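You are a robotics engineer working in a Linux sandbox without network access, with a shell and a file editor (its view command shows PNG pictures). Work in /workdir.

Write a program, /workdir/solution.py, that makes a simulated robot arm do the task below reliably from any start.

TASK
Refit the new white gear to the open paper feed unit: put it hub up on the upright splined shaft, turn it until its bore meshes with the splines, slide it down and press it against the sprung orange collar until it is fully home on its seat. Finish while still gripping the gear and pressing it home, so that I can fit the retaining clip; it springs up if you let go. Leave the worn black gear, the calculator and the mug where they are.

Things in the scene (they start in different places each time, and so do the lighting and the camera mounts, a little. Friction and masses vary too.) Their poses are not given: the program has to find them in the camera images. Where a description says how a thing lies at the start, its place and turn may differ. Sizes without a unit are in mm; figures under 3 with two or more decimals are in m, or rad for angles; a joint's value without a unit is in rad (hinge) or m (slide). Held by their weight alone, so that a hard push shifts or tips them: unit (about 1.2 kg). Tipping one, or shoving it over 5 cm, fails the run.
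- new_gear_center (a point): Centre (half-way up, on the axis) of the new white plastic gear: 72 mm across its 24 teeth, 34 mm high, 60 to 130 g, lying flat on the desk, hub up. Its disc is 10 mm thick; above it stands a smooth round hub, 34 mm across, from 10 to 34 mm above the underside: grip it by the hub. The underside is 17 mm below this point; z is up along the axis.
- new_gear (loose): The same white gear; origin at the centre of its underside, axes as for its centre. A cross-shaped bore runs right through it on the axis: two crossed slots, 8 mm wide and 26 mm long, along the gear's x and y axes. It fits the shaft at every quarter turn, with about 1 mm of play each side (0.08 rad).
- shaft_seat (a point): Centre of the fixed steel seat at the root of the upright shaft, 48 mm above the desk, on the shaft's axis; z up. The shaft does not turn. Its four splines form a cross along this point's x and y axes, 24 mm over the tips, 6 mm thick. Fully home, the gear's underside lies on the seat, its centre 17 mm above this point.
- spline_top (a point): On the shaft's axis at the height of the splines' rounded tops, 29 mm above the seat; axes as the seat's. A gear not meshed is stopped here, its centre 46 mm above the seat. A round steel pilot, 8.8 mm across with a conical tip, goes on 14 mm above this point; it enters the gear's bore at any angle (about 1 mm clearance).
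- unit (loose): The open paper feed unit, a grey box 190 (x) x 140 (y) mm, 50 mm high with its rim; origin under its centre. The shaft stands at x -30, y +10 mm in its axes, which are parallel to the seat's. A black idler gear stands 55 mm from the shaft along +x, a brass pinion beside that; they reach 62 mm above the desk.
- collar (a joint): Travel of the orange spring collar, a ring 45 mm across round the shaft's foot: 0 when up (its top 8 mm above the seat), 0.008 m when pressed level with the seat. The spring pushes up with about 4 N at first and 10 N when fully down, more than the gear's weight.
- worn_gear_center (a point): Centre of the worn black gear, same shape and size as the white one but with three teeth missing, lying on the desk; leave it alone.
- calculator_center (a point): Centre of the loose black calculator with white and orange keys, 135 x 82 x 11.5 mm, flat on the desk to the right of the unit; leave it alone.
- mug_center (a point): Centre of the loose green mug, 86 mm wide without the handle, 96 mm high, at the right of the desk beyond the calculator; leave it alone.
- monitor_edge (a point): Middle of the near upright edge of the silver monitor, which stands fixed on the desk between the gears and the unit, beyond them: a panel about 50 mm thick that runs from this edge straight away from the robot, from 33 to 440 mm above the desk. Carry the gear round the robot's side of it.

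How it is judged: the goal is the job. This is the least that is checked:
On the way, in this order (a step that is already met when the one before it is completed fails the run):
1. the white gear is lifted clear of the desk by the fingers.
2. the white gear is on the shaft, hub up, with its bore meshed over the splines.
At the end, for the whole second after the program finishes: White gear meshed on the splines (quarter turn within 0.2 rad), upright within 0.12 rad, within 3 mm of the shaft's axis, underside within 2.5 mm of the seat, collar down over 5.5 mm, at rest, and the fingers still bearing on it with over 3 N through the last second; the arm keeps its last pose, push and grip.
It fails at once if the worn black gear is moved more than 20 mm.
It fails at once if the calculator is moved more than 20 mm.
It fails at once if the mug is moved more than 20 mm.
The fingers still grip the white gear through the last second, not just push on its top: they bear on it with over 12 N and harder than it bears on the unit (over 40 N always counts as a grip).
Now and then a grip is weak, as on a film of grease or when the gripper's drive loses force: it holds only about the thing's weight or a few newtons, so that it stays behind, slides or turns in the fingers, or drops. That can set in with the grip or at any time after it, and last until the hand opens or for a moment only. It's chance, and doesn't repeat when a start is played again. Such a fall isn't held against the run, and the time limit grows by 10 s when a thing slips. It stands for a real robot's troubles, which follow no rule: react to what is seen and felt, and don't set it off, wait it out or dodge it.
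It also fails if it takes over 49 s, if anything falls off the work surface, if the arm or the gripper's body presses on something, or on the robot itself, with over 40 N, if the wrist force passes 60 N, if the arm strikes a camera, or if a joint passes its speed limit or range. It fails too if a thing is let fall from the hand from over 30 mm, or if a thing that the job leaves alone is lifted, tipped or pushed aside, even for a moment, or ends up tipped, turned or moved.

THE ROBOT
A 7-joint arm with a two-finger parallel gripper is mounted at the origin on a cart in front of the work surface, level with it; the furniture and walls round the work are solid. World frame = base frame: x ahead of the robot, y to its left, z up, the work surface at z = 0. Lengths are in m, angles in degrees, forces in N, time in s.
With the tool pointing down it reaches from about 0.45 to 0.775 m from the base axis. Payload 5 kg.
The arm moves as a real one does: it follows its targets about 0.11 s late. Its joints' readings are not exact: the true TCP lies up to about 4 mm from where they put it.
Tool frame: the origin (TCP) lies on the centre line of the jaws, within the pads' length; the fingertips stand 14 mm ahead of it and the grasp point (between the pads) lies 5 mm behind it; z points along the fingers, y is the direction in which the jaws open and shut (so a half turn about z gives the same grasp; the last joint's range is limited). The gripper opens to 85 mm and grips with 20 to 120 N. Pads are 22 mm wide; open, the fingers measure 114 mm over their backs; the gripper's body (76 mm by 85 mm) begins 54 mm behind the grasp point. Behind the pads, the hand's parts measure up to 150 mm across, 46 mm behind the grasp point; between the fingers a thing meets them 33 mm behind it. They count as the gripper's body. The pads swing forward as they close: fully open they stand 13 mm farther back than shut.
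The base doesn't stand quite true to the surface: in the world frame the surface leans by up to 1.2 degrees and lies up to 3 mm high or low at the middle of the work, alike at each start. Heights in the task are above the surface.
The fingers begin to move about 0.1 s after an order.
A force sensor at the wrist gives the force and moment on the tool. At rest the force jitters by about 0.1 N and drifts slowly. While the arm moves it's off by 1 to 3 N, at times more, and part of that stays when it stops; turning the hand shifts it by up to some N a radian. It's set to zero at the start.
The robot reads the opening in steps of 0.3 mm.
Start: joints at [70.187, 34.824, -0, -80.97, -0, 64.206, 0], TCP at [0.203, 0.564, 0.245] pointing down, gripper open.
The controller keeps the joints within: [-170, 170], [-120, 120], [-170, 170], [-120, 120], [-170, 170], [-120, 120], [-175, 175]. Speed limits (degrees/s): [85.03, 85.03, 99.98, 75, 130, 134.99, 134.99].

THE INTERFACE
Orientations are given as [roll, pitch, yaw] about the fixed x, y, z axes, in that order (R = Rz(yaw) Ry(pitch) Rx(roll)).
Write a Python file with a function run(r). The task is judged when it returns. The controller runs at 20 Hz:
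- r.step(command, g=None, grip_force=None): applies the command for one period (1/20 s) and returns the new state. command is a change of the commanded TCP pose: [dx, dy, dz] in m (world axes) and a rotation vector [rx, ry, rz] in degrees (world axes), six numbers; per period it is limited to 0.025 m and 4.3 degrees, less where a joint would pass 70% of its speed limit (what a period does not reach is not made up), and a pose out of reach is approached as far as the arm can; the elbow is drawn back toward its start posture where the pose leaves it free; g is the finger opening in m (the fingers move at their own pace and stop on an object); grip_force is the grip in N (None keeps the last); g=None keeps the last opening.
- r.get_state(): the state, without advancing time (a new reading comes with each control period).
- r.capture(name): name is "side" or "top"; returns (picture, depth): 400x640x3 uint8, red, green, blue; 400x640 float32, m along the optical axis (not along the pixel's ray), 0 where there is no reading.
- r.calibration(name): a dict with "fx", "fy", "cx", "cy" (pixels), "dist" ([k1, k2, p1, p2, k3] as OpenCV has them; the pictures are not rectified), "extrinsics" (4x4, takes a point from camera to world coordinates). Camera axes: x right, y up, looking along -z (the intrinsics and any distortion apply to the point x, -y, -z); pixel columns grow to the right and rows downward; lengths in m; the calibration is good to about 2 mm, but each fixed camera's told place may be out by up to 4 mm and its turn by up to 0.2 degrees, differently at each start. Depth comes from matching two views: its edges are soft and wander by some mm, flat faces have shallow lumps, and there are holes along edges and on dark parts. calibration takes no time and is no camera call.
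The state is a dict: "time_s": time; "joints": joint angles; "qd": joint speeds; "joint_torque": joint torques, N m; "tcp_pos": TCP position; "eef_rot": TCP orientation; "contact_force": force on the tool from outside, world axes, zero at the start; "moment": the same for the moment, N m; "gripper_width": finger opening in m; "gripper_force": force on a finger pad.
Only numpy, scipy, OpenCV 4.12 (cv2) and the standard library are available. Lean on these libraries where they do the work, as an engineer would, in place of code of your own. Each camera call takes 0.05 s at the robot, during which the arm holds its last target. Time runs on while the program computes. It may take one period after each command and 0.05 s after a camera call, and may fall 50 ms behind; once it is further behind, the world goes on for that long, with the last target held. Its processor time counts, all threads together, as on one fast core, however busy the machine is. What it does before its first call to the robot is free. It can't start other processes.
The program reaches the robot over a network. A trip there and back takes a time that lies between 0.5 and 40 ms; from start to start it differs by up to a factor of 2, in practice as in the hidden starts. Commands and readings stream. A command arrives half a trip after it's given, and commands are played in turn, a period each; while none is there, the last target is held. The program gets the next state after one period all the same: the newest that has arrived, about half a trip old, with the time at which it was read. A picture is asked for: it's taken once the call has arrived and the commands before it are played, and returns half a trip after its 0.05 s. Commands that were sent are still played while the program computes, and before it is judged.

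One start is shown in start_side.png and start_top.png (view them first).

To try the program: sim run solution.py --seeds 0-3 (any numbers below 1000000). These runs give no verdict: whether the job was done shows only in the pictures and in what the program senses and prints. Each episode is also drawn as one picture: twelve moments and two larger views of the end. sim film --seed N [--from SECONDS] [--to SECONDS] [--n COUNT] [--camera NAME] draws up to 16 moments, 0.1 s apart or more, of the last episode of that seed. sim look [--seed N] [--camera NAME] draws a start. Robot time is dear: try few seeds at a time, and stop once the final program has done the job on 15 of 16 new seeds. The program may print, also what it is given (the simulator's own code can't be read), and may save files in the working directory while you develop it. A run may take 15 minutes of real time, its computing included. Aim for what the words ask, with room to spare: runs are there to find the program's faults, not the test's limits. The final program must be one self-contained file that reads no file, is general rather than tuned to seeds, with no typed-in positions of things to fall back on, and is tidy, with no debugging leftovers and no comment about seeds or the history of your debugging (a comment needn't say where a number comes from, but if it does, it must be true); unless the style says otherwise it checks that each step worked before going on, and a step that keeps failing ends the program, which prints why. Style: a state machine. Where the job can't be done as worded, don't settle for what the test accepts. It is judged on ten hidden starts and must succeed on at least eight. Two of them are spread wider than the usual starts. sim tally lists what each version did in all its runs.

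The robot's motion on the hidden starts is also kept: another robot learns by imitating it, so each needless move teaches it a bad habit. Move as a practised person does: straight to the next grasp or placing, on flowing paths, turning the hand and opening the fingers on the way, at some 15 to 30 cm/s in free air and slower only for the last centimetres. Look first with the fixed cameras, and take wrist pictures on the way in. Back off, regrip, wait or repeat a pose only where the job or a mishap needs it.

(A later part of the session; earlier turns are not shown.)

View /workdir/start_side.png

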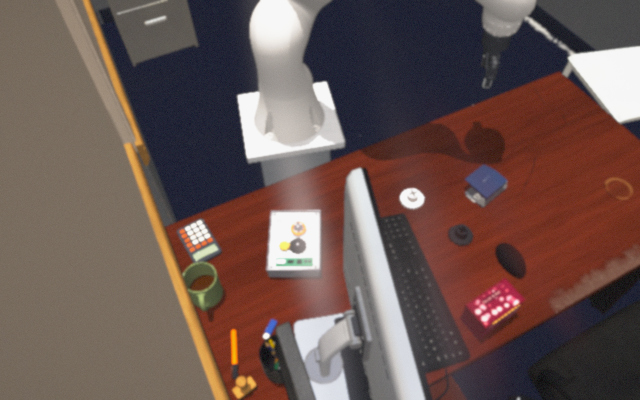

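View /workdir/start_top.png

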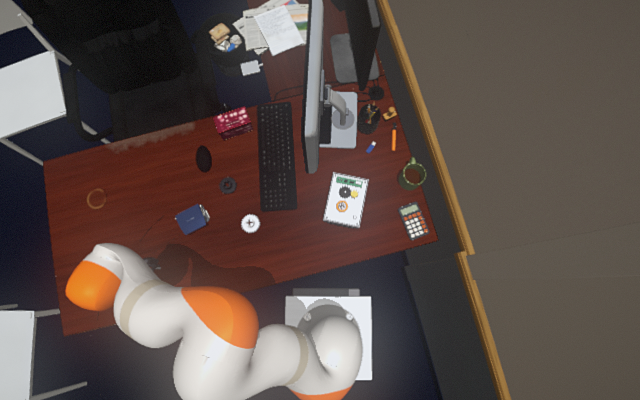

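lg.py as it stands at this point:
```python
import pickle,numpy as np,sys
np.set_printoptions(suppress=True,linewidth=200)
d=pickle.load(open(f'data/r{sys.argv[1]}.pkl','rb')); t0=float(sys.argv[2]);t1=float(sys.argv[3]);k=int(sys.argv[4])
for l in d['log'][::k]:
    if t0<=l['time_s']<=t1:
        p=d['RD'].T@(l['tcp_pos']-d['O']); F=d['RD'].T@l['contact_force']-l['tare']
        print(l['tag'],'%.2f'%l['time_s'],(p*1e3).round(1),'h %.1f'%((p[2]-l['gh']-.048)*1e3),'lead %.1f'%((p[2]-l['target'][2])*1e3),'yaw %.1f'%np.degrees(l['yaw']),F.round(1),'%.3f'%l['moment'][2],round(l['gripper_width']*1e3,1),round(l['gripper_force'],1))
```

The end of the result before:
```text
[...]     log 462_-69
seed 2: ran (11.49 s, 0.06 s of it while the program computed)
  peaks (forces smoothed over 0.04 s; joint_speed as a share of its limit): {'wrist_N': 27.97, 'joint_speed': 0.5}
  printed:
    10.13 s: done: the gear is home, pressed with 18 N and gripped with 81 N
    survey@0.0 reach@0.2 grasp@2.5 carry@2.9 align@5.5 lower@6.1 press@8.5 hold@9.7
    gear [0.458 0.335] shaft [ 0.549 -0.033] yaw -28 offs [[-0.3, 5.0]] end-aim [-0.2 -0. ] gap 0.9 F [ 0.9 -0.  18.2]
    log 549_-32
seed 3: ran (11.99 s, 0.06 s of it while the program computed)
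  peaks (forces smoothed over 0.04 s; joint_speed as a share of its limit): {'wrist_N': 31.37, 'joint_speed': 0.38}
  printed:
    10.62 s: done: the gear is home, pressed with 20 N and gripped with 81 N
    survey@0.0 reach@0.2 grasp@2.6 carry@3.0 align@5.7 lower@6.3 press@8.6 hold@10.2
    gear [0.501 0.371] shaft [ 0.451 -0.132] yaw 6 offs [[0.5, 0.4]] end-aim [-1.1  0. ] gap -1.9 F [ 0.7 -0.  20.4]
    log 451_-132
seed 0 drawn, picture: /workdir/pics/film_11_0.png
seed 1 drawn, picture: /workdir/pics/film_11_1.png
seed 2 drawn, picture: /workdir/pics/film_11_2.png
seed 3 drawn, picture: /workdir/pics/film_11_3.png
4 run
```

```bash
cd /workdir; python3 lg.py 449_18 5.3 11 1; python3 lg.py 451_-132 2.3 3.3 1;  python3 lg.py 451_-132 6.2 11 2
```

View /workdir/pics/film_11_2.png

```text
carry 5.32 [455.6  43.3 146.1] h 69.1 lead 2.0 yaw -8.7 [ 2.2 -3.3 -1.4] -0.032 31.9 79.3
carry 5.37 [454.1  37.7 145.2] h 68.2 lead 2.2 yaw -8.7 [ 1.7 -3.2 -0.4] -0.032 31.9 79.3
carry 5.42 [452.9  33.  144.2] h 67.2 lead 2.5 yaw -8.7 [ 1.7 -2.6 -1.3] -0.029 31.9 79.3
carry 5.47 [451.9  28.9 143.1] h 66.1 lead 2.8 yaw -8.7 [ 1.6 -3.2 -0.5] -0.023 31.9 79.3
carry 5.52 [451.   25.6 141.7] h 64.7 lead 3.2 yaw -8.7 [ 1.4 -3.5  0.2] -0.029 31.9 79.3
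carry 5.57 [450.4  22.8 140.3] h 63.3 lead 3.3 yaw -8.7 [ 1.6 -3.5 -0.2] -0.031 31.9 79.3
carry 5.62 [450.   20.9 138.8] h 61.8 lead 2.7 yaw -8.7 [ 1.8 -2.9 -0.6] -0.030 31.9 79.3
carry 5.67 [449.5  19.7 137.3] h 60.3 lead 2.3 yaw -8.7 [ 2.2 -2.9 -0.5] -0.025 31.9 79.3
align 5.72 [449.4  19.3 136.2] h 59.2 lead 1.2 yaw -8.7 [ 2.2 -3.1 -0.8] -0.030 31.9 79.3
align 5.77 [449.3  19.  135.4] h 58.4 lead 0.4 yaw -8.7 [ 2.3 -2.7 -1. ] -0.028 31.9 79.3
align 5.88 [449.3  18.9 135. ] h 58.0 lead 0.5 yaw -8.7 [-0.2  0.3  0.6] -0.028 31.9 79.3
align 5.92 [449.4  18.8 134.8] h 57.8 lead 1.4 yaw -8.7 [-0.2  0.6  1. ] -0.029 31.9 79.3
align 5.97 [449.7  18.4 134.3] h 57.3 lead 1.9 yaw -8.7 [-0.1  0.3  0.9] -0.029 31.9 79.3
align 6.03 [450.2  17.7 133.5] h 56.5 lead 2.1 yaw -8.7 [-0.2  0.5  0.8] -0.027 31.9 79.3
align 6.08 [450.6  16.9 132.5] h 55.5 lead 2.3 yaw -8.7 [-0.2  0.6  0.6] -0.029 31.9 79.3
align 6.12 [451.1  16.2 131.4] h 54.4 lead 2.4 yaw -8.7 [-0.2  0.5  0.5] -0.026 31.9 79.3
align 6.17 [451.5  15.5 130.3] h 53.3 lead 2.5 yaw -8.7 [-0.4  0.1  0.9] -0.027 31.9 79.3
align 6.22 [451.9  14.9 129.1] h 52.1 lead 2.7 yaw -8.7 [-0.4 -0.3  0.5] -0.025 31.9 79.3
align 6.28 [452.2  14.4 127.9] h 50.9 lead 2.8 yaw -8.7 [-0.5  0.1  0.4] -0.026 31.9 79.3
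align 6.33 [452.5  13.9 126.6] h 49.6 lead 2.6 yaw -8.7 [-0.4 -0.1  0.8] -0.023 31.9 79.3
lower 6.38 [452.7  13.7 125.3] h 48.3 lead 2.0 yaw -8.7 [0.1 0.1 0. ] -0.022 31.9 79.3
lower 6.42 [452.7  13.6 124.2] h 47.2 lead 1.6 yaw -8.7 [-0.4  0.1 -0.1] -0.025 31.9 79.3
lower 6.47 [452.7  13.6 123.4] h 46.4 lead 1.5 yaw -8.7 [-0.4  0.4  0.5] -0.029 31.9 79.3
lower 6.53 [452.8  13.5 122.7] h 45.7 lead 1.5 yaw -8.7 [-0.4  0.   0.3] -0.036 31.9 79.3
lower 6.58 [452.8  13.6 122. ] h 45.0 lead 1.5 yaw -8.7 [-0.4  0.1  0.4] -0.032 31.9 79.3
lower 6.62 [452.8  13.6 121.3] h 44.3 lead 1.5 yaw -8.7 [-0.4  0.3  0.5] -0.027 31.9 79.3
lower 6.67 [452.7  13.5 120.6] h 43.6 lead 1.5 yaw -8.7 [-0.1  0.3  0.6] -0.028 31.9 79.3
lower 6.72 [452.8  13.5 119.8] h 42.8 lead 1.4 yaw -8.7 [0.  0.3 0.7] -0.029 31.9 79.3
lower 6.78 [452.8  13.5 119.1] h 42.1 lead 1.4 yaw -8.7 [-0.3  0.2  0.4] -0.035 31.9 79.3
lower 6.83 [452.8  13.6 118.5] h 41.5 lead 1.5 yaw -8.7 [0.  0.2 0.4] -0.027 31.9 79.3
lower 6.88 [452.8  13.5 117.8] h 40.8 lead 1.5 yaw -8.7 [-0.1  0.2  0.6] -0.025 31.9 79.3
lower 6.92 [452.8  13.6 117.1] h 40.1 lead 1.5 yaw -8.7 [-0.5  0.5  0.6] -0.023 31.9 79.3
lower 6.97 [452.7  13.5 116.3] h 39.3 lead 1.4 yaw -8.7 [-0.2  0.3  0.6] -0.028 31.9 79.3
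lower 7.03 [452.8  13.5 115.7] h 38.7 lead 1.5 yaw -8.7 [-0.2  0.2  0.4] -0.022 31.9 79.3
lower 7.08 [452.8  13.5 115. ] h 38.0 lead 1.5 yaw -8.7 [-0.2  0.3  0.6] -0.024 31.9 79.3
lower 7.12 [452.8  13.6 114.3] h 37.3 lead 1.4 yaw -8.7 [-0.4  0.4  0.6] -0.024 31.9 79.3
lower 7.17 [452.7  13.6 113.5] h 36.5 lead 1.4 yaw -8.7 [-0.4  0.5  0.5] -0.024 31.9 79.3
lower 7.22 [452.7  13.5 112.8] h 35.8 lead 1.3 yaw -8.7 [-0.2  0.4  0.5] -0.029 31.9 79.3
lower 7.28 [452.8  13.5 112.2] h 35.2 lead 1.3 yaw -8.7 [-0.1  0.3  0.1] -0.024 31.9 79.3
lower 7.33 [452.8  13.6 111.6] h 34.6 lead 1.2 yaw -8.7 [0.1 0.4 0.4] -0.031 31.9 79.3
lower 7.38 [452.8  13.5 111. ] h 34.0 lead 1.2 yaw -8.7 [0.1 0.3 0.4] -0.023 31.9 79.3
lower 7.42 [452.8  13.6 110.4] h 33.4 lead 1.1 yaw -8.7 [-0.3  0.4  0.4] -0.024 31.9 79.3
lower 7.47 [452.8  13.5 109.9] h 32.9 lead 1.1 yaw -8.7 [-0.1  0.4  0.3] -0.026 31.9 79.3
lower 7.53 [452.8  13.5 109.3] h 32.3 lead 1.0 yaw -8.7 [-0.   0.4  0.3] -0.030 31.9 79.3
lower 7.58 [452.8  13.5 108.8] h 31.8 lead 1.0 yaw -8.7 [0.1 0.4 0.1] -0.030 31.9 79.3
lower 7.62 [452.8  13.5 108.4] h 31.4 lead 1.0 yaw -8.7 [-0.2  0.4  0.1] -0.026 31.9 79.3
lower 7.67 [452.8  13.5 107.9] h 30.9 lead 0.9 yaw -8.7 [-0.3  0.4  0.4] -0.029 31.9 79.3
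lower 7.72 [452.8  13.5 107.4] h 30.4 lead 0.9 yaw -8.7 [-0.2  0.5  0.2] -0.029 31.9 79.3
lower 7.78 [452.8  13.5 107. ] h 30.0 lead 1.0 yaw -8.7 [-0.1  0.4  0.4] -0.030 31.9 79.3
lower 7.83 [452.8  13.5 106.5] h 29.5 lead 1.0 yaw -8.7 [-0.   0.5  0.3] -0.026 31.9 79.3
lower 7.88 [452.8  13.5 106.1] h 29.1 lead 1.0 yaw -8.7 [-0.   0.6  0.5] -0.028 31.9 79.3
lower 7.92 [452.8  13.5 105.6] h 28.6 lead 1.0 yaw -8.7 [-0.1  0.7  0.7] -0.035 31.9 79.3
lower 7.97 [452.8  13.5 105.1] h 28.1 lead 1.0 yaw -8.7 [-0.3  0.3  0.4] -0.036 31.9 79.3
lower 8.03 [452.8  13.5 104.6] h 27.6 lead 1.0 yaw -8.7 [-0.1  0.3  0.3] -0.030 31.9 79.3
lower 8.07 [452.8  13.5 104.2] h 27.2 lead 1.0 yaw -8.7 [-0.   0.6  0.4] -0.025 31.9 79.3
lower 8.12 [452.8  13.5 103.7] h 26.7 lead 1.0 yaw -8.7 [-0.8  0.7  1.1] -0.030 31.9 79.3
lower 8.18 [452.7  13.6 103.2] h 26.2 lead 1.0 yaw -8.7 [-1.4  1.3  1.4] -0.030 31.9 79.3
lower 8.22 [452.6  13.6 102.7] h 25.7 lead 1.0 yaw -8.7 [-1.8  1.4  1.5] -0.024 31.9 79.3
lower 8.28 [452.6  13.6 102.1] h 25.1 lead 1.0 yaw -8.7 [-2.   1.6  1.3] -0.030 31.9 79.3
lower 8.32 [452.5  13.7 101.7] h 24.7 lead 1.2 yaw -8.7 [-1.9  1.   1.2] -0.036 31.9 79.3
lower 8.38 [452.5  13.7 101.1] h 24.1 lead 1.3 yaw -8.7 [-1.7  1.   0.9] -0.033 31.9 79.3
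lower 8.43 [452.5  13.7 100.5] h 23.5 lead 1.6 yaw -8.7 [-1.4  1.   1. ] -0.032 31.9 79.3
lower 8.47 [452.4  13.8  99.8] h 22.8 lead 1.8 yaw -8.7 [-1.3  0.9  1.1] -0.029 31.9 79.3
lower 8.53 [452.4  13.8  99. ] h 22.0 lead 2.1 yaw -8.7 [-0.9  1.1  0.7] -0.034 31.9 79.3
lower 8.57 [452.4  13.8  98. ] h 21.0 lead 2.4 yaw -8.7 [-0.5  0.6  0.5] -0.030 31.9 79.3
lower 8.62 [452.4  13.9  96.9] h 19.9 lead 2.5 yaw -8.7 [-0.5  0.2  0.4] -0.033 31.9 79.3
lower 8.68 [452.3  13.9  95.7] h 18.7 lead 2.6 yaw -8.7 [-0.5  0.4  0.3] -0.027 31.9 79.3
press 8.72 [452.3  13.9  94.5] h 17.5 lead 2.6 yaw -8.7 [-0.1  0.7  0.8] -0.033 31.9 79.3
press 8.78 [452.3  13.9  93.3] h 16.3 lead 2.6 yaw -8.7 [0.2 0.6 0.5] -0.034 31.9 79.3
press 8.82 [452.3  13.9  92. ] h 15.0 lead 2.6 yaw -8.7 [-0.5  0.8  0.1] -0.029 31.9 79.3
press 8.88 [452.3  13.9  90.8] h 13.8 lead 2.6 yaw -8.7 [-0.6  0.6  0.2] -0.027 31.9 79.3
press 8.93 [452.3  13.8  89.5] h 12.5 lead 2.5 yaw -8.7 [-0.7  0.5  0.7] -0.030 31.9 79.3
press 8.97 [452.3  13.9  88.3] h 11.3 lead 2.4 yaw -8.7 [-0.5  0.1  0.8] -0.028 31.9 79.3
press 9.03 [452.3  13.9  87.1] h 10.1 lead 2.2 yaw -8.7 [-0.5  0.4  0.9] -0.028 31.9 79.3
press 9.07 [452.3  13.9  86.1] h 9.1 lead 2.0 yaw -8.7 [-0.9  0.4  2. ] -0.026 31.9 79.5
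press 9.12 [452.3  13.9  85.1] h 8.1 lead 1.8 yaw -8.7 [-0.8  0.6  0.8] -0.026 31.9 79.3
press 9.18 [452.3  13.9  84.2] h 7.2 lead 1.6 yaw -8.7 [-2.   0.6  4.9] -0.022 31.9 79.7
press 9.22 [452.3  13.9  83.4] h 6.4 lead 1.4 yaw -8.7 [-2.3  0.4  5.3] -0.020 31.9 79.8
press 9.28 [452.2  13.9  82.7] h 5.7 lead 1.3 yaw -8.7 [-2.   0.4  6.3] -0.023 31.9 79.8
press 9.32 [452.2  13.9  82.1] h 5.1 lead 1.2 yaw -8.7 [-1.7  0.3  6.6] -0.026 31.9 79.9
press 9.38 [452.2  13.9  81.6] h 4.6 lead 1.1 yaw -8.7 [-1.4  0.1  7.2] -0.032 31.9 79.9
press 9.43 [452.2  13.9  81.2] h 4.2 lead 1.1 yaw -8.7 [-1.1  0.   7.7] -0.027 31.9 79.9
press 9.47 [452.2  13.9  80.7] h 3.7 lead 1.0 yaw -8.7 [-0.9 -0.1  7.9] -0.025 31.9 80.0
press 9.53 [452.2  13.9  80.3] h 3.3 lead 1.0 yaw -8.7 [-0.8  0.   7.9] -0.028 31.9 80.0
press 9.57 [452.2  13.9  79.9] h 2.9 lead 1.0 yaw -8.7 [-0.7 -0.1  8.2] -0.033 31.9 80.0
press 9.62 [452.2  13.9  79.4] h 2.4 lead 1.0 yaw -8.7 [-0.5 -0.   8.9] -0.021 31.9 80.1
press 9.68 [452.1  13.9  79. ] h 2.0 lead 0.9 yaw -8.7 [-0.8 -0.3  9.2] -0.024 31.9 80.1
press 9.72 [452.1  13.9  78.7] h 1.7 lead 0.9 yaw -8.7 [-1.1 -0.2  9.1] -0.028 31.9 80.1
press 9.78 [452.2  13.9  78.3] h 1.3 lead 0.9 yaw -8.7 [-1.  -0.2  9.6] -0.026 31.9 80.1
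press 9.82 [452.1  13.9  78. ] h 1.0 lead 0.9 yaw -8.7 [-0.8 -0.1  9.8] -0.021 31.9 80.1
press 9.88 [452.1  13.9  77.6] h 0.6 lead 0.8 yaw -8.7 [-1.   0.  10.2] -0.032 31.9 80.1
press 9.93 [452.1  13.9  77.3] h 0.3 lead 0.8 yaw -8.7 [-0.8  0.  10.2] -0.023 31.9 80.2
press 9.97 [452.1  14.   77. ] h 0.0 lead 0.8 yaw -8.7 [-1.1  0.  10.6] -0.026 31.9 80.2
press 10.03 [452.1  13.9  76.7] h -0.3 lead 0.8 yaw -8.7 [-0.9  0.1 10.6] -0.026 31.9 80.2
press 10.07 [452.1  13.9  76.5] h -0.5 lead 0.8 yaw -8.7 [-1.3 -0.1 14.3] -0.029 31.9 80.7
press 10.12 [452.1  13.9  76.3] h -0.7 lead 0.8 yaw -8.7 [-3.7 -0.3 27.9] -0.021 31.9 81.8
hold 10.18 [452.2  13.9  76.2] h -0.8 lead 0.3 yaw -8.7 [-5.2 -0.5 36.3] -0.017 31.9 82.6
hold 10.22 [452.2  13.9  76.2] h -0.8 lead 0.1 yaw -8.7 [-3.9 -0.3 29.7] -0.018 31.9 82.2
hold 10.28 [452.1  13.9  76.4] h -0.6 lead 0.4 yaw -8.7 [-0.9 -0.2 19.5] -0.021 31.9 81.2
hold 10.32 [452.   13.9  76.4] h -0.6 lead 0.5 yaw -8.7 [ 1.3  0.2 17.1] -0.030 31.9 81.0
hold 10.38 [452.   13.9  76.4] h -0.6 lead 0.5 yaw -8.7 [ 1.5  0.2 19.8] -0.029 31.9 81.0
hold 10.43 [452.   13.9  76.3] h -0.7 lead 0.5 yaw -8.7 [ 1.1  0.2 22.2] -0.024 31.9 81.2
hold 10.47 [452.   13.9  76.3] h -0.7 lead 0.4 yaw -8.7 [ 0.7  0.  22.8] -0.024 31.9 81.3
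hold 10.53 [452.   13.9  76.3] h -0.7 lead 0.5 yaw -8.7 [ 0.5  0.1 22.5] -0.032 31.9 81.3
reach 2.32 [500.1 371.6  47.8] h -29.2 lead 9.0 yaw 38.6 [ 0.8 -0.6 -0.9] -0.003 60.0 0.0
reach 2.37 [500.2 371.5  43.4] h -33.6 lead 7.8 yaw 38.6 [ 0.5  0.2 -0.5] -0.000 60.0 0.0
reach 2.42 [500.4 371.5  39.5] h -37.5 lead 6.6 yaw 38.6 [-0.1 -0.7  0.4] -0.006 60.0 0.0
reach 2.47 [500.4 371.5  36.2] h -40.8 lead 5.2 yaw 38.6 [ 0.  -0.3 -0.5] -0.005 60.0 0.0
reach 2.52 [500.4 371.5  33.6] h -43.4 lead 3.6 yaw 38.6 [-0.3 -0.4 -0.6] -0.002 60.0 0.0
reach 2.57 [500.4 371.4  31.6] h -45.4 lead 2.6 yaw 38.6 [-0.2 -0.3 -0.7] -0.003 60.0 0.0
grasp 2.62 [500.4 371.4  30.3] h -46.7 lead 1.3 yaw 38.6 [ 0.2 -0.1 -0.8] -0.001 60.0 0.0
grasp 2.67 [500.4 371.4  29.4] h -47.6 lead 0.4 yaw 38.6 [ 0.2 -0.1 -1. ] -0.008 60.0 0.0
grasp 2.72 [500.4 371.4  29.1] h -47.9 lead 0.1 yaw 38.6 [ 0.1 -0.2 -0.5] -0.003 55.4 0.0
grasp 2.77 [500.5 371.4  29. ] h -48.0 lead 0.0 yaw 38.6 [-0.  -0.4 -0.3] -0.000 47.9 0.0
grasp 2.82 [500.4 371.4  29. ] h -48.0 lead -0.0 yaw 38.6 [ 0.  -0.3 -0.1] -0.002 40.5 0.0
grasp 2.87 [500.5 371.4  29. ] h -48.0 lead -0.0 yaw 38.6 [-1.3  1.5  3. ] 0.002 33.0 4.7
grasp 2.92 [500.6 371.6  29.4] h -47.6 lead 0.4 yaw 38.6 [-1.8 -1.7  9.4] 0.012 31.0 78.4
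grasp 2.97 [500.7 371.5  29.4] h -47.6 lead 0.4 yaw 38.6 [-1.8 -1.9 11.6] 0.024 31.0 78.4
carry 3.02 [500.7 371.5  29.4] h -47.6 lead -1.2 yaw 38.6 [-1.5 -1.8 10.1] 0.024 31.0 78.4
carry 3.07 [500.5 371.5  29.7] h -47.3 lead -2.9 yaw 38.5 [-0.1 -0.5 -1.9] -0.001 31.0 79.2
carry 3.12 [500.4 371.3  30.7] h -46.3 lead -6.1 yaw 38.2 [-0.3  0.  -2.3] 0.001 31.0 79.2
carry 3.17 [500.4 371.3  33.1] h -43.9 lead -9.7 yaw 38.0 [ 0.   0.1 -2.9] -0.007 31.0 79.2
carry 3.22 [500.3 370.8  37. ] h -40.0 lead -13.4 yaw 37.6 [ 0.3 -0.7 -2.4] -0.003 31.0 79.2
carry 3.27 [500.  370.1  42.8] h -34.2 lead -16.8 yaw 37.1 [ 0.3  0.4 -2.9] -0.002 31.0 79.2
align 6.28 [ 450.7 -132.5  126.8] h 49.8 lead 2.8 yaw 1.8 [-0.3  0.4  0.3] -0.008 31.0 79.2
lower 6.38 [ 450.6 -132.5  124.3] h 47.3 lead 1.7 yaw 1.8 [-0.3  0.4 -0.1] -0.002 31.0 79.2
lower 6.47 [ 450.6 -132.5  122.7] h 45.7 lead 1.5 yaw 1.8 [-0.3  0.   0.5] -0.005 31.0 79.2
lower 6.58 [ 450.6 -132.5  121.3] h 44.3 lead 1.5 yaw 1.8 [-0.3  0.3  0.7] -0.006 31.0 79.2
lower 6.67 [ 450.6 -132.5  119.9] h 42.9 lead 1.5 yaw 1.8 [-0.2  0.5  0.5] -0.005 31.0 79.2
lower 6.78 [ 450.7 -132.5  118.5] h 41.5 lead 1.5 yaw 1.8 [-0.   0.5  0.5] -0.007 31.0 79.2
lower 6.88 [ 450.7 -132.6  117.1] h 40.1 lead 1.5 yaw 1.8 [-0.4  0.2  0.4] -0.002 31.0 79.2
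lower 6.97 [ 450.7 -132.5  115.7] h 38.7 lead 1.5 yaw 1.8 [-0.2  0.4  0.4] -0.001 31.0 79.2
lower 7.08 [ 450.7 -132.5  114.3] h 37.3 lead 1.4 yaw 1.8 [-0.2  0.   0.6] -0.011 31.0 79.2
lower 7.17 [ 450.6 -132.6  112.9] h 35.9 lead 1.4 yaw 1.8 [-0.5  0.   0.3] -0.004 31.0 79.2
lower 7.28 [ 450.6 -132.5  111.6] h 34.6 lead 1.2 yaw 1.8 [-0.3  0.2  0.3] -0.006 31.0 79.2
lower 7.38 [ 450.6 -132.5  110.4] h 33.4 lead 1.1 yaw 1.8 [-0.4  0.2  0.5] -0.008 31.0 79.2
lower 7.47 [ 450.7 -132.6  109.4] h 32.4 lead 1.1 yaw 1.8 [-0.2  0.3  0.5] -0.007 31.0 79.2
lower 7.58 [ 450.7 -132.5  108.4] h 31.4 lead 1.0 yaw 1.8 [-0.3  0.2  0.3] -0.002 31.0 79.2
lower 7.67 [ 450.6 -132.5  107.4] h 30.4 lead 0.9 yaw 1.8 [-0.3  0.1  0.6] -0.008 31.0 79.2
lower 7.78 [ 450.6 -132.5  106.5] h 29.5 lead 0.9 yaw 1.8 [-0.4 -0.1  0.4] -0.005 31.0 79.2
lower 7.88 [ 450.6 -132.5  105.6] h 28.6 lead 1.0 yaw 1.8 [-0.3  0.1  0.7] -0.007 31.0 79.2
lower 7.97 [ 450.7 -132.5  104.7] h 27.7 lead 1.0 yaw 1.8 [-0.4  0.4  0.4] -0.008 31.0 79.2
lower 8.07 [ 450.6 -132.5  103.7] h 26.7 lead 1.0 yaw 1.8 [-0.2  0.2  0.6] -0.002 31.0 79.2
lower 8.18 [ 450.6 -132.5  102.7] h 25.7 lead 1.0 yaw 1.8 [-1.4 -0.1  2. ] -0.003 31.0 79.2
lower 8.28 [ 450.4 -132.5  101.7] h 24.7 lead 1.2 yaw 1.8 [-4.4 -0.1  3. ] 0.002 31.0 79.3
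lower 8.38 [ 450.2 -132.5  100.5] h 23.5 lead 1.5 yaw 1.8 [-3.4 -0.3  1.6] 0.001 31.0 79.3
lower 8.47 [ 450.  -132.6   98.9] h 21.9 lead 2.0 yaw 1.8 [-1.7 -0.   1.2] -0.003 31.0 79.3
lower 8.57 [ 449.9 -132.6   96.9] h 19.9 lead 2.5 yaw 1.8 [-0.3  0.2  0.6] -0.009 31.0 79.3
press 8.68 [ 449.9 -132.5   94.5] h 17.5 lead 2.7 yaw 1.8 [-0.4  0.3  0.7] -0.003 31.0 79.2
press 8.78 [ 449.9 -132.6   92. ] h 15.0 lead 2.6 yaw 1.8 [-0.7  0.5  0.5] -0.006 31.0 79.2
press 8.88 [ 449.9 -132.6   89.5] h 12.5 lead 2.6 yaw 1.8 [-0.7  0.   0.5] -0.004 31.0 79.2
press 8.97 [ 449.8 -132.6   87.1] h 10.1 lead 2.2 yaw 1.8 [0.1 0.1 0.4] -0.003 31.0 79.2
press 9.07 [ 449.8 -132.5   85.1] h 8.1 lead 1.8 yaw 1.8 [-0.2  0.6  0.7] -0.005 31.0 79.2
press 9.18 [ 449.8 -132.6   83.4] h 6.4 lead 1.5 yaw 1.8 [-1.  -0.   0.9] -0.003 31.0 79.2
press 9.28 [ 449.8 -132.6   82.1] h 5.1 lead 1.3 yaw 1.8 [-2.   0.2  5.7] -0.007 31.0 79.7
press 9.38 [ 449.8 -132.5   80.9] h 3.9 lead 1.2 yaw 1.8 [-1.7  0.5  6.8] -0.006 31.0 79.8
press 9.47 [ 449.7 -132.6   79.9] h 2.9 lead 1.1 yaw 1.8 [-1.1  0.2  7.6] -0.005 31.0 79.9
press 9.57 [ 449.7 -132.5   79.1] h 2.1 lead 1.0 yaw 1.8 [-0.7  0.1  8.3] -0.006 31.0 80.0
press 9.68 [ 449.7 -132.6   78.3] h 1.3 lead 0.9 yaw 1.8 [-0.7  0.   8.8] -0.004 31.0 80.0
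press 9.78 [ 449.7 -132.6   77.6] h 0.6 lead 0.9 yaw 1.8 [-0.9  0.3  9.4] -0.006 31.0 80.1
press 9.88 [ 449.7 -132.6   77. ] h -0.0 lead 0.8 yaw 1.8 [-0.9  0.2  9.7] -0.004 31.0 80.1
press 9.97 [ 449.7 -132.5   76.4] h -0.6 lead 0.8 yaw 1.8 [-0.8  0.3 10.1] -0.007 31.0 80.2
press 10.07 [ 449.7 -132.5   75.8] h -1.2 lead 0.8 yaw 1.8 [-0.7  0.5 10.6] -0.001 31.0 80.2
press 10.18 [ 449.7 -132.5   75.2] h -1.8 lead 0.8 yaw 1.8 [-1.   0.3 11.5] -0.011 31.0 80.4
hold 10.28 [ 449.8 -132.6   75. ] h -2.0 lead 0.2 yaw 1.8 [-5.3  1.4 35.8] -0.006 31.0 83.0
hold 10.38 [ 449.6 -132.5   75.1] h -1.9 lead 0.4 yaw 1.8 [-0.5  0.3 17.3] -0.012 31.0 81.2
hold 10.47 [ 449.6 -132.5   75.1] h -1.9 lead 0.6 yaw 1.8 [ 1.2 -0.2 19.9] -0.008 31.0 81.2
hold 10.57 [ 449.6 -132.5   75.1] h -1.9 lead 0.4 yaw 1.8 [ 0.5  0.1 22.4] -0.009 31.0 81.5
```

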